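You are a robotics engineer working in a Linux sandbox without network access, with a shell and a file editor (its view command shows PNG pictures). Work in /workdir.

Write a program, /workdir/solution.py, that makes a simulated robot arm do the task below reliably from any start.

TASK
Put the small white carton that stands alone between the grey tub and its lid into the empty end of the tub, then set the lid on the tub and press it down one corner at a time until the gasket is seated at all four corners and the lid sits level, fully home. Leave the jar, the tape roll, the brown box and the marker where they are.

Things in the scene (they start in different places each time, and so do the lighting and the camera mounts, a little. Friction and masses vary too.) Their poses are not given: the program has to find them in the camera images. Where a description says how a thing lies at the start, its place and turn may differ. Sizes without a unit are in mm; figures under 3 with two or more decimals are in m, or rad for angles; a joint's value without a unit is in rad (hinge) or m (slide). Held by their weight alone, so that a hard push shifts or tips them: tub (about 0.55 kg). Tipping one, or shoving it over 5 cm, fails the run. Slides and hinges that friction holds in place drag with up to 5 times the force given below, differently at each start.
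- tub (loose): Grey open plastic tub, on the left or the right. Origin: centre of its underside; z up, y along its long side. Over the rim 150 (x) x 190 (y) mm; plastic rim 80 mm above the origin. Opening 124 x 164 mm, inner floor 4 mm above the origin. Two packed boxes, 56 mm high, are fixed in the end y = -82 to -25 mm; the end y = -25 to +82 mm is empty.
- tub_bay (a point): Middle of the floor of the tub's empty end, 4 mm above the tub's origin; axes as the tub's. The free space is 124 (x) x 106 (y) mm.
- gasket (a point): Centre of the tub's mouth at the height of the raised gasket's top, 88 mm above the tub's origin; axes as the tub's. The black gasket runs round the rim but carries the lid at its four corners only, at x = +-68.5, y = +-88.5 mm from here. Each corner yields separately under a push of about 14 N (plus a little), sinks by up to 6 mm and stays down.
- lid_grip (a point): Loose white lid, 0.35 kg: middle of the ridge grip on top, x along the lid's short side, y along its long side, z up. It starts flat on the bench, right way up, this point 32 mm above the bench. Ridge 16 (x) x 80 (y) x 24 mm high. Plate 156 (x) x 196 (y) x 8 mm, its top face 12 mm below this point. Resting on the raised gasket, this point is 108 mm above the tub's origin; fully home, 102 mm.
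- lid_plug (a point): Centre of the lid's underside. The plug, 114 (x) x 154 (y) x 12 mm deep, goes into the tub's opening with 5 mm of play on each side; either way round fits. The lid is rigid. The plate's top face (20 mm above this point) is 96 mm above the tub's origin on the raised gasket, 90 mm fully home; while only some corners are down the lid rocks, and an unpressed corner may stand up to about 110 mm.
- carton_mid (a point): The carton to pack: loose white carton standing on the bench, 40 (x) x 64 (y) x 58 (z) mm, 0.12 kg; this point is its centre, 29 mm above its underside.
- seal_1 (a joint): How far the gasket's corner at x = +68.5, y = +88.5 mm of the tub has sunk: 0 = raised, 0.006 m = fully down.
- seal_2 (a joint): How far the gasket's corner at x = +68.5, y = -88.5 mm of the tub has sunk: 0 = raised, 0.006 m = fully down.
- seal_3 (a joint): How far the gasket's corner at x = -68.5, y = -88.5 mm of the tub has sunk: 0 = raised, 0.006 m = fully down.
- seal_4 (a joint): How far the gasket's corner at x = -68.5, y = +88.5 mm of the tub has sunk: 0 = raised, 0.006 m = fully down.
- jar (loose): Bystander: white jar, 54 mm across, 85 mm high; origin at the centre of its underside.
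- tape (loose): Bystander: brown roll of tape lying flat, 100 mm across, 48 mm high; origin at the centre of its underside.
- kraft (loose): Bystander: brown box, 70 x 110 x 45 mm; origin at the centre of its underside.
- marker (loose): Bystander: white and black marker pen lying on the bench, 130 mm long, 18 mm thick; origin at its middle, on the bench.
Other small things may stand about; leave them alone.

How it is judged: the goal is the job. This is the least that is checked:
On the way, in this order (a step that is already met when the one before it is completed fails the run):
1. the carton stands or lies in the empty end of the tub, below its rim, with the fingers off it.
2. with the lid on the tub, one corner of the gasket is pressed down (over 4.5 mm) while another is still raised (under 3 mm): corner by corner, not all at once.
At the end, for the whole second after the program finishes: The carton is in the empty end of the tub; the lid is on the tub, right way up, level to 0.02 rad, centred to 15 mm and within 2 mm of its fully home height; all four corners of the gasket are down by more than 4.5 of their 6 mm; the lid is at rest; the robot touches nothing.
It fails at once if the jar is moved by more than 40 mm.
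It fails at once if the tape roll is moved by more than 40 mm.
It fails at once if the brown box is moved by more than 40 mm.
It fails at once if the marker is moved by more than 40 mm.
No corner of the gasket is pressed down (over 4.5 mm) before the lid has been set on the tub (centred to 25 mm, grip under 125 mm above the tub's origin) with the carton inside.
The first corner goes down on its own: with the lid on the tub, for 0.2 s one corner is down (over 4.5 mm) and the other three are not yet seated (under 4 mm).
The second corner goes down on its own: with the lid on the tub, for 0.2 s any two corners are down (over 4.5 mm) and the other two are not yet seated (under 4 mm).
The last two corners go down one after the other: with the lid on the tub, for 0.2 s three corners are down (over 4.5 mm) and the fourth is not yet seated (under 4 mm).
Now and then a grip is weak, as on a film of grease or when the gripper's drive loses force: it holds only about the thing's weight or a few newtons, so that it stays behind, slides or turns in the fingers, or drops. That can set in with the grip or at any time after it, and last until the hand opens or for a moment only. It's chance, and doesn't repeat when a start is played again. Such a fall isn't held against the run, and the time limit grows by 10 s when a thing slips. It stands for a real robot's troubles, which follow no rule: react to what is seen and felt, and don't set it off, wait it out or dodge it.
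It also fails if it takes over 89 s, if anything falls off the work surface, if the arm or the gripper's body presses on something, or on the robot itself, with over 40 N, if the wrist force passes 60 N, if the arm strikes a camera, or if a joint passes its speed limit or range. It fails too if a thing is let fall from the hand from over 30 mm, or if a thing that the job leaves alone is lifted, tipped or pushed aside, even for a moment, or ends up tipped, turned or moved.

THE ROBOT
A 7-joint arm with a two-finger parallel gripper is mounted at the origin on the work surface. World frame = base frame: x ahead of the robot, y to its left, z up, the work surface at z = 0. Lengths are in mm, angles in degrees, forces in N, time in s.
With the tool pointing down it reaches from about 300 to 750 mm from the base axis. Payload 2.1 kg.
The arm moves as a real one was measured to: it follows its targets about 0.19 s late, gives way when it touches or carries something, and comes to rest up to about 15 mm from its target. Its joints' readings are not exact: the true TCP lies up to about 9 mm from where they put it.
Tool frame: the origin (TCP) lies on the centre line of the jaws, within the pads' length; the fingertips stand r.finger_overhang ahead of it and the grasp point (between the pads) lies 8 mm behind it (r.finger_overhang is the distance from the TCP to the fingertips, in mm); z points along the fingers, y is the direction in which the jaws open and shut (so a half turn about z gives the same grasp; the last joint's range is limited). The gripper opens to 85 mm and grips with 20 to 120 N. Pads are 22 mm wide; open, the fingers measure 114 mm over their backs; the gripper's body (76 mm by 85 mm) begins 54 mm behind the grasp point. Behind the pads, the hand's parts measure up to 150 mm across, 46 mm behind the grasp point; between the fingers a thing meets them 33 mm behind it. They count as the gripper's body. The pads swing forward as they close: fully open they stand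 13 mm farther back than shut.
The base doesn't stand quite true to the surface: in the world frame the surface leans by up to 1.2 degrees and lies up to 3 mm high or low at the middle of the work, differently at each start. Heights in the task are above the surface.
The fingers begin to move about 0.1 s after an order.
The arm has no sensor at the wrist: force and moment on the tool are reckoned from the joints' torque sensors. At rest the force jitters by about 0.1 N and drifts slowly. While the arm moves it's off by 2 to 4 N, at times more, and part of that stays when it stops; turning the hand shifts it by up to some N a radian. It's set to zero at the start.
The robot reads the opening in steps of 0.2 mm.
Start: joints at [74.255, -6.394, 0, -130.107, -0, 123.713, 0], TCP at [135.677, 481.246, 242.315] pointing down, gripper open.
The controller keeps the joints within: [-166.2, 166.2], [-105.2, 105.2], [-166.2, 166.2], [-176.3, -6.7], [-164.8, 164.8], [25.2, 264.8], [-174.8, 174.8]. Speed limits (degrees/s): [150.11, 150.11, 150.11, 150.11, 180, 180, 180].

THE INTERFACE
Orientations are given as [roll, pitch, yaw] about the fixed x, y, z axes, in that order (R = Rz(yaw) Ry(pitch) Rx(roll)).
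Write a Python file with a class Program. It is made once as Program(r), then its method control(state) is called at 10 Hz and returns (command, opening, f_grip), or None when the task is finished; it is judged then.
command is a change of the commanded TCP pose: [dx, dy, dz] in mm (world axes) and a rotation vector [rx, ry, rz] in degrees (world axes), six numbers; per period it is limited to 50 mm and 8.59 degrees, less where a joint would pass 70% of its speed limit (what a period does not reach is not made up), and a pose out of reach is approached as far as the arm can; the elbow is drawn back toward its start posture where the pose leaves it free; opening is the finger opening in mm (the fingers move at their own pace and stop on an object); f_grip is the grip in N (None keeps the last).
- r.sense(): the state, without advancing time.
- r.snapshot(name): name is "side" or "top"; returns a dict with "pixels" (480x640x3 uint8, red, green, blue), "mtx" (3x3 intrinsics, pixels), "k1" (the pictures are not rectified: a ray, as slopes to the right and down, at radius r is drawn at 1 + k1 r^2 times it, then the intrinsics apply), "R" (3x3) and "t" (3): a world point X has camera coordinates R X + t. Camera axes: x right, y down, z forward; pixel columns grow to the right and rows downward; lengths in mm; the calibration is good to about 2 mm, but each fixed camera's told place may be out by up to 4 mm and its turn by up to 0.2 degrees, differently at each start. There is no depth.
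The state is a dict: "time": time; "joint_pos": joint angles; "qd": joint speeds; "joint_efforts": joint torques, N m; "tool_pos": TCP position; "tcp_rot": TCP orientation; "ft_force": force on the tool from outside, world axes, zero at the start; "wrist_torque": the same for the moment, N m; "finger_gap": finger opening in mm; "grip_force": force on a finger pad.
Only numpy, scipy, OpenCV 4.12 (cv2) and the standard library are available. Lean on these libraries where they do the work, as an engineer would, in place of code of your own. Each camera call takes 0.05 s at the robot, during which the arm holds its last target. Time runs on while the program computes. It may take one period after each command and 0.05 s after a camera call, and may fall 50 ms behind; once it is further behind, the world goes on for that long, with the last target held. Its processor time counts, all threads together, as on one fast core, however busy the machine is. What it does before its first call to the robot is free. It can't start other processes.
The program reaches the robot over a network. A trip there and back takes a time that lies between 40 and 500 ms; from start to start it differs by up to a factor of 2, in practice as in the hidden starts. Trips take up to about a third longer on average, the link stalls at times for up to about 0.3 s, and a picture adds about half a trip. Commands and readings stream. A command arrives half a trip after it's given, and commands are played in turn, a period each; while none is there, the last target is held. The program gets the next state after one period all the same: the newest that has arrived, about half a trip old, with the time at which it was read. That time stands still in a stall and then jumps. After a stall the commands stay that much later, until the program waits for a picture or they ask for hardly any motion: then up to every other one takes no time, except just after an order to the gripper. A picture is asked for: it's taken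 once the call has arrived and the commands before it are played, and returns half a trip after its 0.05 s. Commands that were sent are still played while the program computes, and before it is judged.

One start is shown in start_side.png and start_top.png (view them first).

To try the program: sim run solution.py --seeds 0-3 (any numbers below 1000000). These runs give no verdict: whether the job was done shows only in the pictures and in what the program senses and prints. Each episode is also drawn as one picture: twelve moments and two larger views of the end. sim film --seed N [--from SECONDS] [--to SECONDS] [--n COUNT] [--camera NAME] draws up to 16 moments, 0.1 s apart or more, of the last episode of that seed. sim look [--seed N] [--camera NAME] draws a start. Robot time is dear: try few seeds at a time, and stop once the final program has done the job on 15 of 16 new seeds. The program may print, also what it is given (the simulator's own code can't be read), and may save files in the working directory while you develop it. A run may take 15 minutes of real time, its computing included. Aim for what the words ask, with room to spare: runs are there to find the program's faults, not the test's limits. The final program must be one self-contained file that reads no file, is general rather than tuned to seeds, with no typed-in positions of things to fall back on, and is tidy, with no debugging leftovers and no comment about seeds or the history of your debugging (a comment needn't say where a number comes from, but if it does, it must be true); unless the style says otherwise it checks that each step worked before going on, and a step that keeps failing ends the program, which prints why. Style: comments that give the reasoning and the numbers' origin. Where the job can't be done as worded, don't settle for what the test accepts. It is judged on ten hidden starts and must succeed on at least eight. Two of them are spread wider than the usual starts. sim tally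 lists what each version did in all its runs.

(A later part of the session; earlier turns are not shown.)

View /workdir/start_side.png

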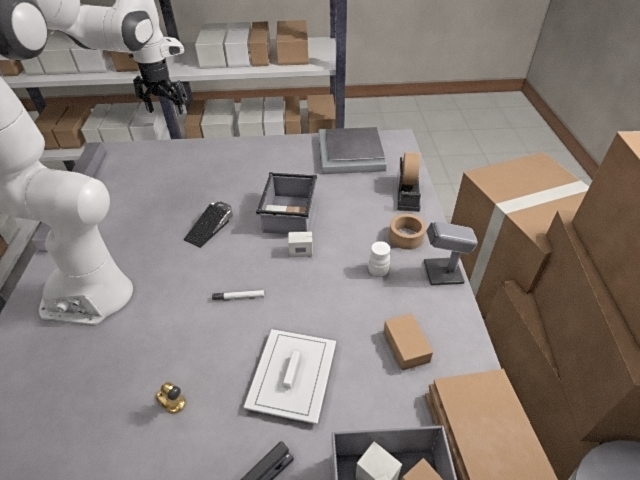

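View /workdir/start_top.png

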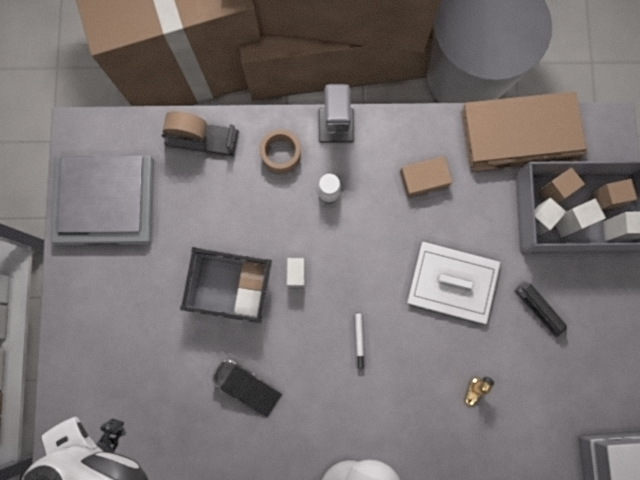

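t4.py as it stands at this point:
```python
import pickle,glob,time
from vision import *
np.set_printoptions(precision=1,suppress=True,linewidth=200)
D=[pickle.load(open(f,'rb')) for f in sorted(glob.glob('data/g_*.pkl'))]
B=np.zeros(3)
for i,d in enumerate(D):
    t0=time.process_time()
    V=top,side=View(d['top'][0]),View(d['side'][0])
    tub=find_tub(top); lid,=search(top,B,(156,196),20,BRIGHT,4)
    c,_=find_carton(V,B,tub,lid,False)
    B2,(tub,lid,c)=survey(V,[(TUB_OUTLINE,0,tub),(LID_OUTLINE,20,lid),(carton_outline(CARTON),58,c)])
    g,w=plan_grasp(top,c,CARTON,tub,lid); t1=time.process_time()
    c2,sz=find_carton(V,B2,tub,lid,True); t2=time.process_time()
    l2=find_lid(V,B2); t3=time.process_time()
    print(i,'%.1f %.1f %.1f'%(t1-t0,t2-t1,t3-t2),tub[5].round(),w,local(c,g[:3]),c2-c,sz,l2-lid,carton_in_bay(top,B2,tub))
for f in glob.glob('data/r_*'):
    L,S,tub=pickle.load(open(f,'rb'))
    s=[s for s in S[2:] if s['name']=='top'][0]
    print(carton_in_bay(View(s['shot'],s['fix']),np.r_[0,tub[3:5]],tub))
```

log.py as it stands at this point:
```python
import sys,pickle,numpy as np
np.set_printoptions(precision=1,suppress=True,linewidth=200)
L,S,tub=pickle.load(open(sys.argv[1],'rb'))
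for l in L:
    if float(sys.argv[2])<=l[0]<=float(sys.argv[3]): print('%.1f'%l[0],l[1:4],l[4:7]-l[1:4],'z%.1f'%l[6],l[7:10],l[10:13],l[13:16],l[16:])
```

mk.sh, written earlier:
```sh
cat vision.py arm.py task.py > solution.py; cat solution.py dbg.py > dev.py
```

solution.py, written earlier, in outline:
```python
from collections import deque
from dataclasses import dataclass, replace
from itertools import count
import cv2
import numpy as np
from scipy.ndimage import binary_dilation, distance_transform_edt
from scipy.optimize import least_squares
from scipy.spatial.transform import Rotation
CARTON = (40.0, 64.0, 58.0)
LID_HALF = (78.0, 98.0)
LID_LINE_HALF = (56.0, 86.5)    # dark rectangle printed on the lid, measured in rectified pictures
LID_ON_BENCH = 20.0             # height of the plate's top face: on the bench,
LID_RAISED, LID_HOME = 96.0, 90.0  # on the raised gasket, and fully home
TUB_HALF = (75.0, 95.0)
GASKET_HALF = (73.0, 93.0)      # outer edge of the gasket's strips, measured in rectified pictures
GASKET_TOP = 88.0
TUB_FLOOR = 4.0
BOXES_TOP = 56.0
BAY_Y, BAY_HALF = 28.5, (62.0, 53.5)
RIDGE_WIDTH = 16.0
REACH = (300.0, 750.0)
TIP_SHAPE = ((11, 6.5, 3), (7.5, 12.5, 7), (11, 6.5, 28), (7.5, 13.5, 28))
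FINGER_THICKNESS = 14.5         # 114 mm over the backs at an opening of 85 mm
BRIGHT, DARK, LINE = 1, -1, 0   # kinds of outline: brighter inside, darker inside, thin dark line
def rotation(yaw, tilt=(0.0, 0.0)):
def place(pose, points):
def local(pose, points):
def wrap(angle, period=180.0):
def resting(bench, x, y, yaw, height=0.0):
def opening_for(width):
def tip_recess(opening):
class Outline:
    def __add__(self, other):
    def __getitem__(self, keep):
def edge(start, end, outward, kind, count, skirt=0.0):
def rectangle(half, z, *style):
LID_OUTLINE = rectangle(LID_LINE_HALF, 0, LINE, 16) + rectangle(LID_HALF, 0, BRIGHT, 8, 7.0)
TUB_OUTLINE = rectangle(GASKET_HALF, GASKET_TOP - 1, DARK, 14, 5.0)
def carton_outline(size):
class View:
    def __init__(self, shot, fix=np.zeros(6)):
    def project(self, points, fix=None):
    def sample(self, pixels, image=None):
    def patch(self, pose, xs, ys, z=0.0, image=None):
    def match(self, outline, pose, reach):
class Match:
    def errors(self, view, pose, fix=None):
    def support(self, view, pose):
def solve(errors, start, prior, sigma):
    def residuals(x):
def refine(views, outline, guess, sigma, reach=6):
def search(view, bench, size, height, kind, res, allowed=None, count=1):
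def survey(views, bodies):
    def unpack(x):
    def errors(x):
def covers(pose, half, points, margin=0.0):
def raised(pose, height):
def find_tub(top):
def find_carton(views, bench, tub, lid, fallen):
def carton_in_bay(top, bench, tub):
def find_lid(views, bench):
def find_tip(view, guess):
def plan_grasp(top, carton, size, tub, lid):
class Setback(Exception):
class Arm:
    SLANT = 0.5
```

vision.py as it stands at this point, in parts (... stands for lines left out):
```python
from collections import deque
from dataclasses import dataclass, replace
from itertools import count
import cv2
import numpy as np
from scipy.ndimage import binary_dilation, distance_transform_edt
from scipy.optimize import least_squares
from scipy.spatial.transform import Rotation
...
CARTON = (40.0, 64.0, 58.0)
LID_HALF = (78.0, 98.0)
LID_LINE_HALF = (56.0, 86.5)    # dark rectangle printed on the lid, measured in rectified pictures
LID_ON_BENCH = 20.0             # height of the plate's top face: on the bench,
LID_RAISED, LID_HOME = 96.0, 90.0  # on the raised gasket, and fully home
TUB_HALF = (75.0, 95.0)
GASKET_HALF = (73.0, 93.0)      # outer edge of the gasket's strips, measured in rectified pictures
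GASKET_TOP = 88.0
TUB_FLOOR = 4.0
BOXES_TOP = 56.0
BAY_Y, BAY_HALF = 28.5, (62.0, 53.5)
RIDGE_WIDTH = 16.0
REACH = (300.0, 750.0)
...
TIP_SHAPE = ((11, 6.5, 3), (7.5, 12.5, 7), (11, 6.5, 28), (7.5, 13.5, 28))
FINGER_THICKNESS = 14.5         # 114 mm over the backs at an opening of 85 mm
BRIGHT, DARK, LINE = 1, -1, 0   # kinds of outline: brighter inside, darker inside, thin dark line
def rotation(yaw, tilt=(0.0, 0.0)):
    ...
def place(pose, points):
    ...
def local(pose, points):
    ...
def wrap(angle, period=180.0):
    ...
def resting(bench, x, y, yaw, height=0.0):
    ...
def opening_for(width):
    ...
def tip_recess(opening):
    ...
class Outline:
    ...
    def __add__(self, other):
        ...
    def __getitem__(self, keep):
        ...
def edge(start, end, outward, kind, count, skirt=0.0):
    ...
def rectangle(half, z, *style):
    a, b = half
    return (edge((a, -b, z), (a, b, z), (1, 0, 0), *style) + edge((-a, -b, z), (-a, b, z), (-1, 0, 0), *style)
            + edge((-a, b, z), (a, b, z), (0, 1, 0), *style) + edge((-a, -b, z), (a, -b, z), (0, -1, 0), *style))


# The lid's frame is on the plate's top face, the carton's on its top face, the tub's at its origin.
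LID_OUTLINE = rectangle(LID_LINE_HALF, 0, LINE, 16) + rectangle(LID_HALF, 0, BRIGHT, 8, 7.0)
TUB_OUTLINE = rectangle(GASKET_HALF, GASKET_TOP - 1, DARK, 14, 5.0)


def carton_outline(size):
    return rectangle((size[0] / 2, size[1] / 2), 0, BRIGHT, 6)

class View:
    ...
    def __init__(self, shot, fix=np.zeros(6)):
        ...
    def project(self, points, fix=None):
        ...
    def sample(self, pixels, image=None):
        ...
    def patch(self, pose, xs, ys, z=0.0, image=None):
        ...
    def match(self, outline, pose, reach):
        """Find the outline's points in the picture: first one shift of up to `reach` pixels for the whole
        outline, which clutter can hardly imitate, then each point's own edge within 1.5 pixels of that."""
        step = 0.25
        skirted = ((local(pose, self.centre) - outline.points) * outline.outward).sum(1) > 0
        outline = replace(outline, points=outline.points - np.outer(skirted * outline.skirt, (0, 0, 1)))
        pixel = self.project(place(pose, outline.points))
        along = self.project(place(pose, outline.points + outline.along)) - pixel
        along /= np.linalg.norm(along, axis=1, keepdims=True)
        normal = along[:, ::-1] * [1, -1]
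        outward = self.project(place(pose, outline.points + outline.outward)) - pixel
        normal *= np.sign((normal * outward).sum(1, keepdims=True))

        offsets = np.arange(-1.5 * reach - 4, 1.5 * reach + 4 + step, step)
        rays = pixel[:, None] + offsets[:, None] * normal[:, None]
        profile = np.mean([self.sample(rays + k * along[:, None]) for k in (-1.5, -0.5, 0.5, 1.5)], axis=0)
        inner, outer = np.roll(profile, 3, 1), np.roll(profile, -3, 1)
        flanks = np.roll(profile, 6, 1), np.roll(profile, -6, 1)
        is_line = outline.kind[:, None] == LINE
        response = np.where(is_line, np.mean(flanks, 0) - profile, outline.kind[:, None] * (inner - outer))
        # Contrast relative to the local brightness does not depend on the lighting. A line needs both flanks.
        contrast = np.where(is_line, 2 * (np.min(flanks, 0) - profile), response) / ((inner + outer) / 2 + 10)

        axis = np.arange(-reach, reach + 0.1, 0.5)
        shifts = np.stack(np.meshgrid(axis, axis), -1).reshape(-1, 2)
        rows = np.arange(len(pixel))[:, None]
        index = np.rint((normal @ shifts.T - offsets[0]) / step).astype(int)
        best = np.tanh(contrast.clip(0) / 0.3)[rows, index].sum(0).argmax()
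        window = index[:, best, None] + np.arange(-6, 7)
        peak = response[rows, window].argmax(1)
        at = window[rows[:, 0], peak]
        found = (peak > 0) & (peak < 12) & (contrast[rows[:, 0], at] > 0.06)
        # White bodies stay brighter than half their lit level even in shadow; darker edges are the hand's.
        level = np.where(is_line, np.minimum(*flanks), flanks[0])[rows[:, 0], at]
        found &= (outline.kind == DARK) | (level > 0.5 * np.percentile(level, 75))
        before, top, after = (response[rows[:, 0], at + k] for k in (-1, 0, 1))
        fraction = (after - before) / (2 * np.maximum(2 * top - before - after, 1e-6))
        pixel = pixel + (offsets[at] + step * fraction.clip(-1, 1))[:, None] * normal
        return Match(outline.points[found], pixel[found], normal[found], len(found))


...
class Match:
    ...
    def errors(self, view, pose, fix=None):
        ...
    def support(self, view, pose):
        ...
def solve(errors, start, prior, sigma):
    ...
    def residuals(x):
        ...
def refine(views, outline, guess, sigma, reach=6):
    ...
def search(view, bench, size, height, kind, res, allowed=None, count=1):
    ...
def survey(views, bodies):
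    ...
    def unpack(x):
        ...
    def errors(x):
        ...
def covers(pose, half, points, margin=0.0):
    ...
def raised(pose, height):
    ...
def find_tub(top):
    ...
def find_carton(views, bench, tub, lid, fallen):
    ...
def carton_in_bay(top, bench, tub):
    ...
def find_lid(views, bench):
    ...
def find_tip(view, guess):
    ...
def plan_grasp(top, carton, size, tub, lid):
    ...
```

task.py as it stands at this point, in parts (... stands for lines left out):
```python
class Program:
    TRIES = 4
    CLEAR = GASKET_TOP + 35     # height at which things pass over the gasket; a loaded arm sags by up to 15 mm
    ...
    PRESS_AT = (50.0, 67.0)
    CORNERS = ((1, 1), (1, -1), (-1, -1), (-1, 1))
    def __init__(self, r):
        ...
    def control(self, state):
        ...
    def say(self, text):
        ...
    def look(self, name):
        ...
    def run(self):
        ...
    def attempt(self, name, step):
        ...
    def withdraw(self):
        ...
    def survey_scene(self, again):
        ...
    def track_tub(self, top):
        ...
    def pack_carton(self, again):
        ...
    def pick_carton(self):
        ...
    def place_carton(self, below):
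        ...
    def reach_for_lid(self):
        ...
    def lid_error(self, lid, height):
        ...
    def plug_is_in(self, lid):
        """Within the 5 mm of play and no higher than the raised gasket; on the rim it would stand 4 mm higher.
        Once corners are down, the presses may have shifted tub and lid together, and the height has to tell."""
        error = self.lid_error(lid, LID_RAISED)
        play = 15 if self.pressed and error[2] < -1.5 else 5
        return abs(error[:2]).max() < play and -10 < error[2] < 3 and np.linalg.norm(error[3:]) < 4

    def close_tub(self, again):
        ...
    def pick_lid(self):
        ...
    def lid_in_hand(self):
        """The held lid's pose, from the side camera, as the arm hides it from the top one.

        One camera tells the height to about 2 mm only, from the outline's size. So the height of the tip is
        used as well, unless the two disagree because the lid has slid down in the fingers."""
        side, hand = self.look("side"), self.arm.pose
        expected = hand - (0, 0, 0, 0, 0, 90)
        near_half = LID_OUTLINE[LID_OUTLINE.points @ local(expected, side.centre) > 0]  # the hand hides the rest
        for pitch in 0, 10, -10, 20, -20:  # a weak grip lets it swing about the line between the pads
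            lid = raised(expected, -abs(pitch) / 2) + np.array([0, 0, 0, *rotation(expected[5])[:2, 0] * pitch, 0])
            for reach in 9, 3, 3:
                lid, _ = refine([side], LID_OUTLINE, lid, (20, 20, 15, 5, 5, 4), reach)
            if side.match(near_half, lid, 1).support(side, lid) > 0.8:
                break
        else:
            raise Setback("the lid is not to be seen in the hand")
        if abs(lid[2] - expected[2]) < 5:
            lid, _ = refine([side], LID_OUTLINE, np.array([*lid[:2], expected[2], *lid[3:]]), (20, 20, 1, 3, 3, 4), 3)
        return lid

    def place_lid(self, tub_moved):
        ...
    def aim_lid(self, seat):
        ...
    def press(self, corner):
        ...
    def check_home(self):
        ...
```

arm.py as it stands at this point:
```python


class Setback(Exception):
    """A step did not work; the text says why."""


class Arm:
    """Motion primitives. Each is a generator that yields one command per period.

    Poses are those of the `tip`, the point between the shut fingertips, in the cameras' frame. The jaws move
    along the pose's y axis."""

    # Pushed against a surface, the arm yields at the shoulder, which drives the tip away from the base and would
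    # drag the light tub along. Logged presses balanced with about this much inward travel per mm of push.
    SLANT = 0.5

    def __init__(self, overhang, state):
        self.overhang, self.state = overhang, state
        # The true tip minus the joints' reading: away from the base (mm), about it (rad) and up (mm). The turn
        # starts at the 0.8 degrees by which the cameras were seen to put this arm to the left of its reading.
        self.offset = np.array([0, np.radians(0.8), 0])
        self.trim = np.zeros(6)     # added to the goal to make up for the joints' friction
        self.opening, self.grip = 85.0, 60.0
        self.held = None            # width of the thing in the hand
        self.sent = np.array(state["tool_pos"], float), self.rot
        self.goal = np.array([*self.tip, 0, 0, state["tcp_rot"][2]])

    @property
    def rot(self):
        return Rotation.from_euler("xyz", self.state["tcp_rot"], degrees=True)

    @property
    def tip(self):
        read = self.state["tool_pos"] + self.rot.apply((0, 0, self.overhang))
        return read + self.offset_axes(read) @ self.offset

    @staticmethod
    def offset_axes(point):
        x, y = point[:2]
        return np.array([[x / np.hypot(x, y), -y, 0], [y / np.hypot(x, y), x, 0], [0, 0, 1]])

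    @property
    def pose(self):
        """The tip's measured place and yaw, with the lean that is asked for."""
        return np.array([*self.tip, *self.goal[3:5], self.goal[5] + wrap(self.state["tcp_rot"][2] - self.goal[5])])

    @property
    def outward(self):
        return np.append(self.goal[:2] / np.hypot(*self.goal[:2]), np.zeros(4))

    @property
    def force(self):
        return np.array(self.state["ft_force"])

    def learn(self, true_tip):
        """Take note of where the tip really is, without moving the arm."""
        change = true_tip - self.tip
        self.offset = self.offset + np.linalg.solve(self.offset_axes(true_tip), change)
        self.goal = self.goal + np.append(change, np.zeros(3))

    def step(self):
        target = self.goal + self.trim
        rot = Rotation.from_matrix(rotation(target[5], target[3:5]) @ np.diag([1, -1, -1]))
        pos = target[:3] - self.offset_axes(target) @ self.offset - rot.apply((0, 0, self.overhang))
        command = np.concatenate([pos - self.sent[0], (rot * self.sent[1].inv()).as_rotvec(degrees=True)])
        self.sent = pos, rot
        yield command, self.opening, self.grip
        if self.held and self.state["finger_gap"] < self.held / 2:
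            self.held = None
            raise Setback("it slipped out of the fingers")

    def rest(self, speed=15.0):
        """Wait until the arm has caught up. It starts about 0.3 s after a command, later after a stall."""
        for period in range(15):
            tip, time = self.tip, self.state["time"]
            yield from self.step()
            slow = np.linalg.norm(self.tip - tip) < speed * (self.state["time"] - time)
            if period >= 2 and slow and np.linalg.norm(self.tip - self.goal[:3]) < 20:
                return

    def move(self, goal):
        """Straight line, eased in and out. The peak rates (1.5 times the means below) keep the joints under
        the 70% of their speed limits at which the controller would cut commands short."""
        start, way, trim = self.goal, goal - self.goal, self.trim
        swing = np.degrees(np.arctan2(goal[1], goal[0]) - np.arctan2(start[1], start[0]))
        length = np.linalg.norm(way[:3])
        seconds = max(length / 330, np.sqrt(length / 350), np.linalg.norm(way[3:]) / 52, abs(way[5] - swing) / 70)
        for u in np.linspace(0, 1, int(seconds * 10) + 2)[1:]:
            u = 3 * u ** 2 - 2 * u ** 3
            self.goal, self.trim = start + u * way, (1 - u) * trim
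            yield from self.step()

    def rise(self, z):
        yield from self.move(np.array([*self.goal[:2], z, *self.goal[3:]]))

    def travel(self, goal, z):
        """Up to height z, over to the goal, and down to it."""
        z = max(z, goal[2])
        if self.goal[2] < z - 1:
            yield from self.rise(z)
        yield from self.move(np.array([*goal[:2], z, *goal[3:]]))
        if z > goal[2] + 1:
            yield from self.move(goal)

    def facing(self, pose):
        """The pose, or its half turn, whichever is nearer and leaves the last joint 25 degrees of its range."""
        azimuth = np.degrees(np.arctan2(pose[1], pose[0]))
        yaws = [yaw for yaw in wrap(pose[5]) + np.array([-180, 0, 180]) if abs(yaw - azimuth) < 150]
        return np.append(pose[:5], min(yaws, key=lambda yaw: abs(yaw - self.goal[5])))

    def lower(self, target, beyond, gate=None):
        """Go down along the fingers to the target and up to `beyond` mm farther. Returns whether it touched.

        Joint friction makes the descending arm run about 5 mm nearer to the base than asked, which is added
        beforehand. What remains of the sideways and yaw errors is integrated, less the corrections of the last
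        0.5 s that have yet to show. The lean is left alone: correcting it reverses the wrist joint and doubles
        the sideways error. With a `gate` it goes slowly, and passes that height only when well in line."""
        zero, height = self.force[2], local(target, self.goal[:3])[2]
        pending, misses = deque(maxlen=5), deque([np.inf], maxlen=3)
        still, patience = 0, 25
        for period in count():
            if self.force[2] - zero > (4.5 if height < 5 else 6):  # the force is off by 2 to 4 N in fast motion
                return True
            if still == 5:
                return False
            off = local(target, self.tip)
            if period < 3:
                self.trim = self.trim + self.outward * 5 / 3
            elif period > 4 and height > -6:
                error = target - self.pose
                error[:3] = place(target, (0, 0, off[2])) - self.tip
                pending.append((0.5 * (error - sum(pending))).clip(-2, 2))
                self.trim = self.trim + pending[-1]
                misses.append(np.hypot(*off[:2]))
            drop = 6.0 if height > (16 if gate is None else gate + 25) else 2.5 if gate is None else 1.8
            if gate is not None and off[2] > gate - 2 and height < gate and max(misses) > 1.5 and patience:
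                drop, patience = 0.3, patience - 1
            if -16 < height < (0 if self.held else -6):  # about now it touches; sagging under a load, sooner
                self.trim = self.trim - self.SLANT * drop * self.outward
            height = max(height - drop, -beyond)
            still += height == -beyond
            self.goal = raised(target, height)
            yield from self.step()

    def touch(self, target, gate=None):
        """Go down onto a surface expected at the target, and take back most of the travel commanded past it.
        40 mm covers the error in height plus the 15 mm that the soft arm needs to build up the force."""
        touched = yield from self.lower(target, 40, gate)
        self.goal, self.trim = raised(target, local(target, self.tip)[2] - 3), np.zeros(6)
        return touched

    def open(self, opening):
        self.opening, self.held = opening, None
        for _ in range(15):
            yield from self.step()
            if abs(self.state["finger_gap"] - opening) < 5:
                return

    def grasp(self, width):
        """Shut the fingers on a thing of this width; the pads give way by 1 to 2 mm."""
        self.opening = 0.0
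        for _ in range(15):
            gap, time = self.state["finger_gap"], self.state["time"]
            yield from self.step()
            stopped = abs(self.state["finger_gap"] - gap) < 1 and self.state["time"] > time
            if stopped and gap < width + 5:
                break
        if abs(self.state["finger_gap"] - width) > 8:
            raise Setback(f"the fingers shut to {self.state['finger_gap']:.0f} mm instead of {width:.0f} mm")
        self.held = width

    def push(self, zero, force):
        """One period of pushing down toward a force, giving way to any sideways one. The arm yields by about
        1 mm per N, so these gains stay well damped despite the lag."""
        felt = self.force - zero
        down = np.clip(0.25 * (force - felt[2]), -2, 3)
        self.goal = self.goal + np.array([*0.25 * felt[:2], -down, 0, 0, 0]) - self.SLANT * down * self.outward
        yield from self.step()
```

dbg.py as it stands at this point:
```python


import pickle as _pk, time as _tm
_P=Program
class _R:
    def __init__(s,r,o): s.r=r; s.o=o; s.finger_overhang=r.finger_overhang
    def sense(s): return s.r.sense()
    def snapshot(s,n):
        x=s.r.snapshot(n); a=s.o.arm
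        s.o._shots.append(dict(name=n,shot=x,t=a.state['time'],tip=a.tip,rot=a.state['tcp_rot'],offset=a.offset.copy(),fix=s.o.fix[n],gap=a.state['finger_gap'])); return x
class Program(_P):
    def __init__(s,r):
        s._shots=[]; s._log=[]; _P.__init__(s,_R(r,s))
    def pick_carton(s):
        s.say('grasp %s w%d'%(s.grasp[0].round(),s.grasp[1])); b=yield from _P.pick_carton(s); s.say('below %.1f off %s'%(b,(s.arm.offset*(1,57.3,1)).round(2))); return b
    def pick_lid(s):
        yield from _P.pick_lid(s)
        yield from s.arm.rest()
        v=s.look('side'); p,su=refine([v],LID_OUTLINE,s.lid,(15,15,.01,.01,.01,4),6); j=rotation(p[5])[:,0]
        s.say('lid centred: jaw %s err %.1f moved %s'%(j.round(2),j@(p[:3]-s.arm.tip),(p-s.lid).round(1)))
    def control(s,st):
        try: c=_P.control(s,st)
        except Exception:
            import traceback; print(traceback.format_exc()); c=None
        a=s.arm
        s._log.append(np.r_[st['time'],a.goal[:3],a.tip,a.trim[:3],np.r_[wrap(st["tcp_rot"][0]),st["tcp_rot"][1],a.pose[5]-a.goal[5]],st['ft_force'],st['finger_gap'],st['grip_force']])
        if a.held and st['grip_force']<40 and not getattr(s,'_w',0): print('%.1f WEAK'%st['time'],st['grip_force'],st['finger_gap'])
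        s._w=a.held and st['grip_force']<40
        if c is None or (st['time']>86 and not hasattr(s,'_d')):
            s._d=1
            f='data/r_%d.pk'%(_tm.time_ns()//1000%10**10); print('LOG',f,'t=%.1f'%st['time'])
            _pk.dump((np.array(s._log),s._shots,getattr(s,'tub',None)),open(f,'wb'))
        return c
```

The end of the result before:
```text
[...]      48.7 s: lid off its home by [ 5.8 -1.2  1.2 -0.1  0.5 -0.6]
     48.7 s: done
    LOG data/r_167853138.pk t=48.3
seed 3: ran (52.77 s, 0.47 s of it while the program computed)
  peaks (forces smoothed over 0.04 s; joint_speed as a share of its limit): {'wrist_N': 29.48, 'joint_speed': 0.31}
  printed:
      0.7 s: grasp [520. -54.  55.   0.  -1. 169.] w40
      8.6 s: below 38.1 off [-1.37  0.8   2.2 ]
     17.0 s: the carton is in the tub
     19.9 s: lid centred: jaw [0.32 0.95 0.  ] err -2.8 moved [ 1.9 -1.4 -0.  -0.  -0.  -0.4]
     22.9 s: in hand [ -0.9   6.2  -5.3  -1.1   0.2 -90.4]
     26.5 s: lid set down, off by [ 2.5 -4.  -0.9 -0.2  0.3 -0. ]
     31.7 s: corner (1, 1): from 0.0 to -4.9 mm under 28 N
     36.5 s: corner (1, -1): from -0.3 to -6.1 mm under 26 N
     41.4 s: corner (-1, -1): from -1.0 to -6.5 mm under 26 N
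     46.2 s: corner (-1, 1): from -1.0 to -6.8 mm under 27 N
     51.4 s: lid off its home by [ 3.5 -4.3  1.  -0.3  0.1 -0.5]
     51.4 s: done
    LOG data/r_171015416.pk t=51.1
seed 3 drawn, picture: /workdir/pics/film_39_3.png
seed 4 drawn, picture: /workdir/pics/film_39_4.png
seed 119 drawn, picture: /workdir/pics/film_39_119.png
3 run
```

```bash
cd /workdir; python3 - <<'E'
s=open('vision.py').read()
s=s.replace('''        before, top, after''','''        # A white skirt is shaded, which shifts its edge: good enough for the common shift, not for the fit.
        usable = ~(skirted & (outline.kind == BRIGHT) & (outline.skirt > 0))
        found &= usable
        before, top, after''').replace("normal[found], len(found))","normal[found], usable.sum())").replace("BRIGHT, 8, 7.0)","BRIGHT, 8, 8.0)")
open('vision.py','w').write(s)
E
sh mk.sh; cat > t7.py <<'E'
import sys,pickle,glob,os
from solution import *
np.set_printoptions(precision=1,suppress=True,linewidth=200)
LINES=LID_OUTLINE[LID_OUTLINE.kind==0]
for f in sorted(glob.glob('data/r_*'),key=os.path.getmtime)[3:]:
    L,S,tub=pickle.load(open(f,'rb'))
    for s in S[2:]:
        if s['name']!='side' or not 10<s['gap']<20 or s['tip'][2]<60: continue
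        v=View(s['shot'],s['fix']); g=np.r_[s['tip'],tub[3:5],s['rot'][2]-90]; p=g
        for r in 9,3,3: p,_=refine([v],LID_OUTLINE,p,(20,20,15,5,5,4),r)
        q,_=refine([v],LINES,p,(20,20,15,5,5,4),1.5)
        nh=LID_OUTLINE[LID_OUTLINE.points@local(g,v.centre)>0]
        print(f,'%.1f %4.0f'%(s['t'],tub[1]),p-g,q-g,'%.2f'%v.match(nh,p,1).support(v,p))
E
python3 t7.py
```

```text
data/r_9190798155.pk 20.8  172 [-2.9  1.4 -3.2  0.2  2.  -0.1] [-3.2 -2.1 -0.3 -0.1  2.  -0. ] 1.00
data/r_9190798155.pk 23.3  172 [-0.  -1.  -2.1 -0.5  0.7 -0.3] [-0.2 -2.5 -0.9 -0.6  1.  -0.3] 1.00
data/r_9503535052.pk 22.2  296 [-7.2 -3.1  0.9 -0.2  1.4 -0.1] [-7.2 -5.   2.2 -0.2  1.5 -0.1] 1.00
data/r_9503535052.pk 25.7  296 [-0.8 -4.3  0.9 -1.   0.8 -0.2] [-0.9 -5.9  1.9 -1.   0.9 -0.2] 1.00
data/r_9531029646.pk 22.1 -288 [ 1.8  7.5 -4.8  1.3  0.1 -0.1] [ 2.3  5.8 -1.7  1.1  0.4 -0.2] 1.00
data/r_9531029646.pk 25.5 -288 [-1.2  5.1 -3.6  0.3  0.1 -0.1] [-0.9  3.9 -1.5  0.1 -0.  -0.2] 1.00
data/r_9531029646.pk 29.4 -288 [-1.2  5.3 -3.8 -1.3 -0.1 -0. ] [-1.   4.3 -1.3 -0.7 -0.6 -0.1] 1.00
data/r_9531029646.pk 30.7 -288 [ 0.8  4.  -7.9  1.3  1.3  0.2] [ 0.9  3.9 -4.1  4.1  1.6  0.1] 1.00
data/r_9531029646.pk 34.3 -288 [-0.2  1.7 -4.3  0.2  0.2  0.5] [ 0.   0.7 -2.3  0.1  0.3  0.6] 1.00
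data/r_9699672440.pk 22.4  150 [-5.7  5.5 -0.   1.1  0.2  0.1] [-5.7  5.2  0.4  1.2  0.2  0.1] 0.97
data/r_9699672440.pk 25.8  150 [ 2.7  8.7 -3.4  0.2  1.  -0.3] [ 2.6  5.8 -0.9 -0.   0.7 -0.2] 1.00
data/r_9700264162.pk 22.2 -247 [ 1.4  9.6 -4.8 -0.4 -0.  -0.3] [ 1.1  7.9 -1.6 -0.2  0.4 -0.1] 1.00
data/r_9700264162.pk 25.9 -247 [ 0.1  8.8 -4.6 -0.  -0.9 -0.5] [-0.1  6.9 -2.2 -0.7 -0.4 -0.3] 1.00
data/r_9700311923.pk 22.3 -222 [ 1.   8.4 -3.7  0.9 -0.5 -0.2] [ 0.9  6.  -0.7  0.4 -0.4 -0.3] 1.00
data/r_9700311923.pk 25.9 -222 [ 1.5  7.5 -3.4  0.4 -0.2 -0.3] [ 1.4  5.8 -0.5  0.4 -0.2 -0.3] 1.00
data/r_9843600974.pk 22.5 -172 [ 1.6  3.7 -2.3  0.5  1.5 -0.3] [ 1.4  1.5 -0.  -0.   1.2 -0.3] 1.00
data/r_9843600974.pk 25.6 -172 [ 0.6  2.  -1.7 -0.9  0.5 -0.4] [ 0.5  0.6  0.6 -0.8  0.3 -0.4] 1.00
data/r_9874881746.pk 30.1 -253 [-0.8  4.  -1.5 -0.5 -0.2 -0.2] [-0.7  3.4  0.1 -0.1 -0.4 -0.3] 1.00
data/r_9874881746.pk 33.3 -253 [ 1.   3.5 -1.4  0.2  0.  -0.3] [ 1.   2.9 -0.1  0.4  0.  -0.3] 1.00
data/r_167853138.pk 22.6  150 [-0.1  0.3 -2.   1.4  0.4  0. ] [-0.2 -2.4 -0.   1.   0.2  0.1] 0.97
data/r_167853138.pk 25.6  150 [ 1.  -1.2  0.  -0.1  0.6 -0.2] [ 1.  -2.5  1.4 -0.1  0.6 -0.1] 1.00
data/r_171015416.pk 22.7 -247 [-1.   6.  -5.5 -1.  -0.2 -0.4] [-1.3  3.5 -1.9 -1.4  0.3 -0.2] 1.00
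data/r_171015416.pk 26.4 -247 [-0.2  4.7 -3.8 -0.2 -0.5 -0.5] [-0.5  3.4 -0.7  0.2  0.3 -0.2] 1.00
data/r_177828916.pk 22.9  162 [-0.   1.4  0.6  0.1  1.2  0. ] [-0.1  0.7  1.  -0.   1.4  0. ] 1.00
data/r_177828916.pk 26.3  162 [ 0.9  1.5  0.8  0.1  0.1 -0.3] [ 0.8  0.6  1.5  0.   0.2 -0.3] 1.00
```

```bash
cd /workdir; python3 - <<'E'
s=open('vision.py').read()
s=s.replace('''        # A white skirt is shaded, which shifts its edge: good enough for the common shift, not for the fit.
        usable = ~(skirted & (outline.kind == BRIGHT) & (outline.skirt > 0))
''','''        # Shading and glare shift the lid's outer edge: good enough for the common shift, not for the fit.
        usable = (outline.kind != BRIGHT) | (outline.skirt == 0)
''').replace("rectangle(LID_LINE_HALF, 0, LINE, 16)","rectangle(LID_LINE_HALF, 0, LINE, 20)")
open('vision.py','w').write(s)
s=open('task.py').read()
s=s.replace("if abs(lid[2] - expected[2]) < 5:","if abs(lid[2] - expected[2]) < 4:").replace("(20, 20, 1, 3, 3, 4), 3)","(20, 20, 1.5, 3, 3, 4), 3)")
open('task.py','w').write(s)
E
sh mk.sh; python3 t7.py | cut -c1-75; python3 t4.py | cut -c80-150; python3 log.py data/r_177828916.pk 24.4 27.2;python3 log.py data/r_177828916.pk 8.7 10
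```

```text
data/r_9190798155.pk 20.8  172 [-3.2 -3.2  0.5 -0.2  1.8 -0. ] [-3.2 -3.2  
data/r_9190798155.pk 23.3  172 [-0.2 -2.8 -0.6 -0.6  0.9 -0.3] [-0.2 -2.7 -
data/r_9503535052.pk 22.2  296 [-7.2 -5.   2.2 -0.2  1.5 -0.1] [-7.2 -5.1  
data/r_9503535052.pk 25.7  296 [-0.8 -6.4  2.3 -1.   0.9 -0.2] [-0.8 -6.4  
data/r_9531029646.pk 22.1 -288 [ 2.3  5.6 -1.6  0.9  0.4 -0.2] [ 2.3  5.7 -
data/r_9531029646.pk 25.5 -288 [-0.9  3.9 -1.3  0.1 -0.  -0.2] [-0.9  3.9 -
data/r_9531029646.pk 29.4 -288 [-1.1  4.6 -0.8 -0.  -0.4 -0.1] [-1.1  4.6 -
data/r_9531029646.pk 30.7 -288 [ 0.6  5.1 -1.2  8.4  3.3  0.5] [ 0.5  5.3 -
data/r_9531029646.pk 34.3 -288 [ 0.1  0.6 -2.3  0.   0.2  0.5] [ 0.1  0.6 -
data/r_9699672440.pk 22.4  150 [-5.7  5.3  0.3  1.2  0.2  0.1] [-5.7  5.4  
data/r_9699672440.pk 25.8  150 [ 2.6  5.2 -0.4 -0.1  0.6 -0.2] [ 2.6  5.2 -
data/r_9700264162.pk 22.2 -247 [ 1.1  7.5 -1.7 -0.7  0.3 -0.1] [ 1.1  7.5 -
data/r_9700264162.pk 25.9 -247 [-0.3  7.3 -0.9  0.7  0.2 -0. ] [-0.3  7.3 -
data/r_9700311923.pk 22.3 -222 [ 0.8  5.6 -0.5  0.  -0.4 -0.3] [ 0.8  5.7 -
data/r_9700311923.pk 25.9 -222 [ 1.4  5.7 -0.4  0.5 -0.2 -0.3] [ 1.4  5.8 -
data/r_9843600974.pk 22.5 -172 [ 1.4  1.3 -0.  -0.2  1.2 -0.4] [ 1.4  1.3 -
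data/r_9843600974.pk 25.6 -172 [ 0.5  0.5  0.6 -0.8  0.2 -0.5] [ 0.5  0.5  
data/r_9874881746.pk 30.1 -253 [-0.6  3.5  1.   0.5 -0.8 -0.4] [-0.5  3.5  
data/r_9874881746.pk 33.3 -253 [ 1.   2.9 -0.1  0.4  0.  -0.3] [ 1.   2.9 -
data/r_167853138.pk 22.6  150 [-0.2 -3.1  0.5  0.9  0.2  0.1] [-0.2 -3.1  0
data/r_167853138.pk 25.6  150 [ 1.  -2.8  1.6 -0.2  0.6 -0.1] [ 1.  -2.8  1
data/r_171015416.pk 22.7 -247 [-1.2  3.1 -2.  -2.   0.3 -0.3] [-1.2  3.1 -2
data/r_171015416.pk 26.4 -247 [-0.5  3.4 -0.8  0.1  0.4 -0.2] [-0.5  3.5 -0
data/r_177828916.pk 22.9  162 [-0.1  0.8  1.   0.1  1.4 -0. ] [-0.1  0.8  1
data/r_177828916.pk 26.3  162 [ 0.8  0.5  1.6  0.   0.2 -0.2] [ 0.8  0.5  1
 58.0) [ 0.  -0.   0.1 -0.1  0.2  0. ] False
, 58.0) [ 0.   0.  -0.1  0.2  0.1  0. ] False
58.0) [-0.   0.   0.  -0.2 -0.3 -0.1] False
 58.0) [-0.  -0.   0.  -0.1 -0.3 -0. ] False
, 58.0) [ 0.   0.  -0.   0.1  0.1  0. ] False
, 58.0) [ 0.  -0.1  0.2  0.2  0.2  0. ] False
, 58.0) [ 0.  -0.   0.1 -0.3  0.4 -0. ] False
 58.0) [-0.  -0.   0.1  0.1  0.1  0. ] False
 58.0) [-0.  -0.   0.1  0.1 -0.1 -0. ] False
 58.0) [ 0.  -0.   0.  -0.2  0.   0. ] False
0, 58.0) [ 0.  -0.   0.1  0.   0.2  0. ] False
0, 58.0) [ 0.  -0.   0.  -0.3  0.2  0.1] False
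0, 58.0) [-0.  -0.   0.1  0.1 -0.3 -0. ] False
, 58.0) [-0.  -0.1  0.2 -0.1  0.1  0. ] False
, 58.0) [-0.  -0.1  0.2 -0.4  0.3 -0. ] False
0, 58.0) [ 0.   0.  -0.1  0.2  0.2  0. ] False
, 58.0) [ 0.  -0.   0.   0.3  0.1  0. ] False
, 58.0) [ 0.  -0.   0.1 -0.3  0.1  0. ] False
0, 58.0) [ 0.  -0.1  0.2 -0.2  0.3  0.1] False
0, 58.0) [-0.  -0.   0.1 -0.4 -0.1 -0.1] False















24.5 [578.7 159.5 115.7] [ 0.1 -1.2 -0.6] z115.1 [8.9 3.6 0. ] [ 0.9  0.2 -0.1] [ 0.1 -0.6 -4.3] [14.9 60.2]
24.6 [578.7 159.5 113.9] [ 0.3 -1.3 -0.5] z113.4 [9.2 3.8 0. ] [ 0.9  0.3 -0.1] [-0.4  0.1 -4.1] [14.9 60.2]
24.7 [578.7 159.5 112.1] [ 0.4 -1.  -0.5] z111.6 [8.8 3.6 0. ] [ 0.8  0.3 -0. ] [-0.5  0.2 -3.4] [14.9 60.2]
24.8 [578.7 159.5 110.3] [ 0.5 -0.6 -0.4] z109.8 [8.  3.1 0. ] [0.8 0.4 0. ] [-0.1  0.5 -3.5] [14.9 60.2]
24.9 [578.7 159.5 108.5] [ 0.6 -0.2 -0.3] z108.1 [7.5 2.9 0. ] [0.8 0.4 0.1] [ 0.5 -0.  -2.5] [14.9 60.2]
25.0 [578.7 159.5 106.7] [ 0.7  0.1 -0.5] z106.2 [7.5 3.  0. ] [0.8 0.4 0.1] [ 1.  -0.7 -2.8] [14.9 60.2]
25.1 [578.7 159.5 104.9] [ 0.9  0.  -0.3] z104.6 [7.8 3.3 0. ] [0.8 0.4 0. ] [ 0.2 -0.4 -3.2] [14.9 60.2]
25.2 [578.7 159.6 103.1] [ 1.1 -0.2 -0.3] z102.8 [7.9 3.6 0. ] [ 0.8  0.3 -0.1] [ 0.1 -0.7 -4.2] [14.9 60.2]
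25.3 [578.7 159.6 101.3] [ 1.3 -0.3 -0.1] z101.2 [7.7 3.8 0. ] [ 0.8  0.3 -0.1] [-0.1 -0.5 -4. ] [14.9 60.2]
25.4 [578.8 159.6  99.5] [ 1.4 -0.3  0.2] z99.6 [7.2 3.6 0. ] [ 0.8  0.3 -0.1] [ 0.6 -0.3 -2.6] [14.9 60.3]
25.5 [578.8 159.6  97.7] [ 1.9 -0.2  1.4] z99.0 [6.4 3.3 0. ] [0.8 0.3 0. ] [-0.4 -0.2 -1.1] [14.9 60.6]
25.6 [578.8 159.6  95.9] [ 2.2 -0.1  3.1] z98.9 [5.8 3.2 0. ] [0.7 0.3 0.1] [-0.3 -1.  -1.2] [14.9 60.6]
25.7 [578.8 159.6  94.1] [2.4 0.  4.5] z98.6 [4.7 3.  0. ] [0.7 0.2 0.1] [-0.9 -1.3 -0.5] [14.9 60.7]
25.8 [578.8 159.6  92.3] [2.6 0.1 6. ] z98.3 [3.7 2.9 0. ] [0.6 0.2 0.1] [-1.2 -1.2  0.4] [14.9 60.8]
25.9 [578.8 159.7  90.5] [2.7 0.2 7.4] z97.9 [2.6 2.7 0. ] [0.5 0.2 0. ] [-1.2 -1.3  0.7] [14.9 60.9]
26.0 [578.8 159.6  94.3] [2.9 0.2 3. ] z97.4 [0. 0. 0.] [ 0.4  0.1 -0. ] [-1.7 -1.3  1.2] [14.9 61.1]
26.1 [578.8 159.6  94.3] [3.2 0.4 2.5] z96.8 [0. 0. 0.] [ 0.3 -0.  -0. ] [-2.6 -1.4  4.1] [14.9 61.6]
26.2 [578.8 159.6  94.3] [3.6 0.6 2.3] z96.6 [0. 0. 0.] [ 0.2 -0.1 -0. ] [-2.8 -1.8  5.3] [14.9 61.9]
26.3 [578.8 159.6  94.3] [3.6 0.6 2.3] z96.7 [0. 0. 0.] [ 0.2 -0.1 -0.2] [-1.5 -0.9  4. ] [14.9 61.6]
26.6 [578.8 159.6  94.3] [3.6 0.6 2.3] z96.7 [0. 0. 0.] [ 0.1 -0.2 -0.2] [-1.  -1.3  3.9] [14.9 61.6]
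26.7 [578.8 159.6  94.3] [3.6 0.6 2.3] z96.7 [0. 0. 0.] [ 0.1 -0.2 -0.2] [-1.  -1.1  3.9] [14.9 61.6]
26.8 [578.8 159.6  94.3] [2.  0.9 1.8] z96.1 [0. 0. 0.] [ 0.2 -0.2 -0.2] [2.  0.4 0.9] [29.4  0. ]
26.9 [578.8 159.6 101.4] [ 0.7  0.6 -6.4] z95.0 [0. 0. 0.] [ 0.4 -0.1 -0.2] [-1.2  0.2  6.7] [39.7  3.5]
27.0 [578.8 159.6 116.8] [  0.7   0.7 -21.8] z95.0 [0. 0. 0.] [ 0.4 -0.1 -0.2] [-1.  -0.3  4.7] [40.   2.2]
27.1 [578.8 159.6 132.2] [  0.7   0.7 -37.2] z95.0 [0. 0. 0.] [ 0.4 -0.1 -0.3] [-1.  -0.6  3.9] [40.   1.9]
27.2 [578.8 159.6 139.3] [  0.8   0.6 -44. ] z95.2 [0. 0. 0.] [ 0.3 -0.1 -0.3] [ 1.1 -0.3 -0.2] [40.  0.]
8.8 [691.7  96.7  36.4] [0.7 0.4 0.5] z36.9 [ 3.6 -0.  -0. ] [0.6 0.3 0.1] [-2.3 -2.4  0.8] [72.9  0. ]
8.9 [691.7  96.7  36.4] [1.9 0.6 2.4] z38.8 [ 3.6 -0.  -0. ] [0.6 0.1 0.1] [ 0.2 -2.6  0.9] [62.3 65.5]
9.0 [691.7  96.7  45.5] [ 1.7  0.5 -6.9] z38.6 [ 3.3 -0.  -0. ] [0.6 0.1 0.1] [-0.6 -3.2 -0.6] [62.3 65.3]
9.1 [691.7  96.7  68.4] [  1.3   0.4 -31. ] z37.4 [ 2.6 -0.  -0. ] [0.6 0.2 0.1] [-0.5 -2.5  1.5] [62.3 65.9]
9.2 [691.7  96.7  98.2] [  1.3   0.4 -60.8] z37.4 [ 1.8 -0.  -0. ] [0.6 0.2 0.1] [-0.1 -2.8  0.8] [63.5 19.6]
9.3 [691.7  96.7 127.9] [  1.5   0.4 -90.3] z37.6 [ 0.9 -0.  -0. ] [0.6 0.2 0.1] [-0.  -2.9 -0.2] [63.5 18.8]
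9.4 [691.7  96.7 150.8] [   3.5    0.6 -108.7] z42.1 [ 0.3 -0.  -0. ] [ 0.6 -0.2  0.1] [-1.  -2.9 -2.8] [63.5 18.6]
9.5 [691.7  96.7 160. ] [   6.5    1.3 -104.7] z55.3 [ 0. -0. -0.] [ 0.6 -0.7  0.2] [-0.5 -3.2 -2.9] [63.5 18.6]
9.6 [690.1  98.1 160. ] [ 10.2   0.8 -79.1] z80.9 [ 0. -0. -0.] [ 0.6 -0.9 -0.8] [-1.1 -2.9 -2. ] [63.5 18.6]
9.7 [685.8 101.8 160. ] [ 15.3  -2.3 -46.9] z113.1 [ 0. -0. -0.] [ 0.7 -1.2 -3.6] [-1.1 -2.6 -2.1] [63.5 18.6]
9.8 [679.1 107.5 160. ] [ 21.   -7.8 -18.2] z141.8 [ 0. -0. -0.] [ 0.8 -1.4 -8. ] [-1.4 -3.8  0.4] [63.5 18.6]
9.9 [670.5 114.9 160. ] [ 27.8 -15.   -0.3] z159.7 [ 0. -0. -0.] [  0.8  -1.6 -13.5] [-1.4 -3.1 -0.5] [63.5 18.6]
10.0 [660.6 123.4 160. ] [ 36.4 -21.9   3.1] z163.2 [ 0. -0. -0.] [  0.6  -1.6 -19.1] [-0.6 -4.1  0.5] [63.5 18.6]
```

```bash
cd /workdir; python3 - <<'E'
s=open('arm.py').read()
a=s.index("    def move("); b=s.index("    def travel(")
s=s[:a]+'''    def move(self, goal, speed=330.0, trim=0.0):
        """Straight line, eased in and out. The peak rates (1.5 times the means given here) keep the joints under
        the 70% of their speed limits at which the controller would cut commands short."""
        start, way, old_trim = self.goal, goal - self.goal, self.trim
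        swing = np.degrees(np.arctan2(goal[1], goal[0]) - np.arctan2(start[1], start[0]))
        length = np.linalg.norm(way[:3])
        seconds = max(length / speed, np.sqrt(length / 350), np.linalg.norm(way[3:]) / 52, abs(way[5] - swing) / 70)
        for u in np.linspace(0, 1, int(seconds * 10) + 2)[1:]:
            self.goal = start + (3 * u ** 2 - 2 * u ** 3) * way
            self.trim = old_trim + min(2 * u, 1) * (trim - old_trim)
            yield from self.step()

    def rise(self, z):
        """Straight up. A quick lift bows outward by 10 mm or more, enough to carry a load into its neighbour,
        so a load goes up slowly and with the bow taken off."""
        goal = np.array([*self.goal[:2], z, *self.goal[3:]])
        yield from self.move(goal, 100.0, -5 * self.outward) if self.held else self.move(goal)

'''+s[b:]
open('arm.py','w').write(s)
s=open('task.py').read()
s=s.replace("play = 15 if self.pressed and error[2] < -1.5 else 5","play = 15 if self.pressed and error[2] < -1.5 else 6")
s=s.replace('''        """Within the 5 mm of play and no higher''','''        """Within the play (5 mm, and 1 mm for the cameras) and no higher''')
open('task.py','w').write(s)
s=open('dbg.py').read()
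a=s.index("    def pick_lid"); b=s.index("    def control(s,st):")
s=s[:a]+s[b:]
open('dbg.py','w').write(s)
E
cat > inj.py <<'E'


_D=Program
class Program(_D):
    def control(s,st):
        c=_D.control(s,st); a=s.arm
        if c is not None and a.held and not hasattr(s,'_t0') and (a.held>30)==(WHAT=='c') and a.tip[2]>100 and np.hypot(*(a.tip-s.tub[:3])[:2])<DIST:
            s._t0=st['time']; print('INJECT',st['time'],(a.tip-s.tub[:3]).round())
        if c is not None and hasattr(s,'_t0') and st['time']<s._t0+0.25: c=(c[0],st['finger_gap']+6,c[2])
        return c
E
sh mk.sh
mk(){ (cat dev.py; echo "WHAT='$2';DIST=$3"; cat inj.py) > $1.py; }
mk i1 c 200; mk i2 c 110; mk i3 l 260; mk i4 l 20
(sim run i1.py --seeds 6 > o1 & sim run i2.py --seeds 7 > o2 & sim run i3.py --seeds 8 >o3 & sim run i4.py --seeds 9 > o4; wait); cat o1 o2 o3 o4
```

```text
seed 6: ran (64.98 s, 0.52 s of it while the program computed)
  peaks (forces smoothed over 0.04 s; joint_speed as a share of its limit): {'wrist_N': 29.28, 'joint_speed': 0.35}
  printed:
      0.8 s: grasp [603. -72.  59.   0.   1.  25.] w40
      8.5 s: below 37.6 off [-2.35  0.86 -0.09]
    INJECT 10.625 [  62. -148.  151.]
    10.8 WEAK 0.0 40.986
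     11.3 s: packing the carton: it slipped out of the fingers
     23.5 s: in hand [ -0.6  -1.7  -0.1  -0.5   1.  -90. ]
     27.0 s: lid set down, off by [ 5.4  0.5 13.7 -1.  -0.2 -0.4]
     30.7 s: in hand [ -0.3  -1.4  -0.3  -0.1   0.7 -90. ]
     33.9 s: lid set down, off by [ 4.5  3.   5.5  1.1  0.6 -0.4]
     37.6 s: in hand [ -0.1  -1.5  -0.3  -0.1   0.7 -90.1]
     40.8 s: lid set down, off by [ 3.4  1.4  1.5 -0.2  1.  -0.1]
     46.1 s: corner (1, 1): from 0.0 to -5.1 mm under 28 N
     51.0 s: corner (1, -1): from -0.3 to -6.1 mm under 26 N
     55.8 s: corner (-1, -1): from -0.6 to -5.6 mm under 27 N
     60.7 s: corner (-1, 1): from -0.4 to -6.2 mm under 27 N
     63.6 s: lid off its home by [ 2.8  1.5  0.5 -0.1  0.4 -0.6]
     63.6 s: done
    LOG data/r_457480547.pk t=63.3
seed 6 drawn, picture: /workdir/pics/film_41_6.png
1 run
seed 7: stopped at 89.00 s: out of time (89.0 s, 0.83 s of it while the program computed)
  peaks (forces smoothed over 0.04 s; joint_speed as a share of its limit): {'wrist_N': 43.62, 'joint_speed': 0.35}
  printed:
      0.9 s: grasp [460. -42.  57.   1.  -1.  76.] w40
      8.4 s: below 37.7 off [-3.71  0.82  0.79]
    INJECT 10.55 [-12.  79. 161.]
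    10.8 WEAK 36.72736465930939 39.123
     11.2 s: packing the carton: it slipped out of the fingers
     23.9 s: in hand [ -1.2  -1.1  -0.3   0.1   1.6 -90.3]
     26.8 s: lid set down, off by [ 2.8  1.9  0.6 -0.1  0.3 -0.2]
     31.9 s: corner (1, 1): from 0.0 to -5.2 mm under 28 N
     37.0 s: corner (1, -1): from 0.2 to -5.6 mm under 28 N
     41.6 s: corner (-1, -1): from -0.2 to -5.5 mm under 27 N
     46.5 s: corner (-1, 1): from -0.5 to -5.7 mm under 28 N
     51.0 s: lid off its home by [ 0.1  2.   4.1 -0.5 -1.5 -0. ]
     51.0 s: closing the tub: the lid is not fully home
     59.8 s: corner (1, 1): from 0.0 to -1.7 mm under 43 N
     60.7 s: closing the tub: corner (1, 1) did not go down
     73.7 s: in hand [  0.5   1.4  -6.5  -0.4   0.7 -90.2]
     76.8 s: lid set down, off by [ 0.9 -0.8 -4.1 -0.7 -0.6  0. ]
     83.1 s: corner (1, 1): from 0.0 to -3.3 mm under 43 N
     84.0 s: closing the tub: corner (1, 1) did not go down
    LOG data/r_506832568.pk t=86.1
seed 7 drawn, picture: /workdir/pics/film_43_7.png
1 run
seed 8: stopped at 109.01 s: out of time (109.01 s, 2.91 s of it while the program computed)
  peaks (forces smoothed over 0.04 s; joint_speed as a share of its limit): {'wrist_N': 15.68, 'joint_speed': 0.34}
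  printed:
      0.9 s: grasp [526.  39.  57.  -0.   0.  34.] w40
      9.1 s: below 37.9 off [-0.39  0.56 -0.46]
    9.2 WEAK 8.705570697784424 39.744
     10.0 s: packing the carton: it slipped out of the fingers
     13.0 s: grasp [529.  39.  57.  -0.   0.  34.] w40
     22.0 s: below 37.9 off [-0.95  0.56 -0.4 ]
    22.1 WEAK 16.638567745685577 39.537
     22.9 s: packing the carton: it slipped out of the fingers
     25.9 s: grasp [531.  40.  57.  -0.   0.  34.] w40
     34.6 s: below 37.9 off [-1.07  0.6  -0.59]
     44.3 s: the carton is in the tub
    INJECT 49.5333 [  11. -237.  143.]
    49.8 WEAK 0.0 20.493
     50.2 s: closing the tub: it slipped out of the fingers
     60.4 s: in hand [ -1.4   1.9   0.1  -2.5   0.9 -90.3]
     61.0 s: in hand [ -0.7   6.6   0.2   0.9   3.5 -89.8]
     61.7 s: in hand [ -0.   -1.7  -0.1  -3.1   3.1 -90.5]
     64.7 s: lid set down, off by [ 0.8  2.5  7.6 -3.2 -0.7  0.1]
     68.7 s: in hand [ -0.5   0.1  -0.2  -2.4   1.  -90.5]
     69.4 s: in hand [ -1.7   7.5   0.2  -0.4   0.8 -90. ]
     72.7 s: lid set down, off by [ 3.5 -0.5  4.2  2.1  0.9  0.2]
     76.7 s: in hand [ -0.7   7.4   0.2   1.    1.9 -89.9]
     79.8 s: lid set down, off by [  1.5 -27.6   4.1  -0.2   0.8  -0.5]
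     79.8 s: closing the tub: the lid's plug does not go into the tub
    LOG data/r_537975154.pk t=86.4
     94.4 s: in hand [ -0.   -0.2  -0.1   1.5   0.7 -90. ]
     97.5 s: lid set down, off by [ 3.1  0.3  5.9 -0.9  4.  -0.4]
    101.5 s: in hand [  0.1  -0.4  -0.    1.3   0.7 -90.1]
    104.6 s: lid set down, off by [ 3.2  0.9  5.8 -0.9  3.9 -0.4]
    108.7 s: in hand [  0.1  -0.4  -0.    1.4   0.7 -90.1]
seed 8 drawn, picture: /workdir/pics/film_40_8.png
1 run
seed 9: stopped at 89.00 s: out of time (89.0 s, 1.02 s of it while the program computed)
  peaks (forces smoothed over 0.04 s; joint_speed as a share of its limit): {'wrist_N': 15.18, 'joint_speed': 0.56}
  printed:
      1.0 s: grasp [427. -88.  59.  -0.   1.  42.] w40
      8.8 s: below 37.9 off [-0.74  1.09 -0.48]
     17.2 s: the carton is in the tub
    INJECT 22.4333 [-10.   3. 146.]
    22.7 WEAK 0.0 20.907
     23.2 s: in hand [ -7.4  -4.3 -32.5   9.8   8.9 -87.4]
     23.5 s: closing the tub: it slipped out of the fingers
     35.7 s: in hand [  1.9  -1.4  -0.   -0.7   0.4 -90.3]
     39.3 s: lid set down, off by [3.6 2.5 3.2 1.  2.8 0.4]
     43.0 s: in hand [  0.3  -0.6   0.   -0.2   0.7 -90.2]
     46.0 s: lid set down, off by [2.7 1.4 3.8 1.2 3.2 0.3]
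     49.7 s: in hand [  0.   -0.2   0.1   0.2   0.8 -90.1]
     52.8 s: lid set down, off by [3.  0.8 3.6 1.1 3.2 0.2]
     52.8 s: closing the tub: the lid's plug does not go into the tub
     69.2 s: in hand [ -0.1  -1.   -0.   -0.1   0.7 -90.1]
     72.1 s: lid set down, off by [3.  1.7 3.7 1.1 3.4 0.3]
     75.8 s: in hand [  0.2  -0.4  -0.    0.1   0.9 -90.1]
     79.0 s: lid set down, off by [3.1 1.3 3.6 1.4 3.3 0.3]
     82.7 s: in hand [  0.1  -0.4   0.    0.2   0.8 -90.1]
     85.8 s: lid set down, off by [3.2 1.2 3.6 1.3 3.1 0.3]
     85.8 s: closing the tub: the lid's plug does not go into the tub
    LOG data/r_519930342.pk t=86.0
seed 9 drawn, picture: /workdir/pics/film_42_9.png
1 run
```

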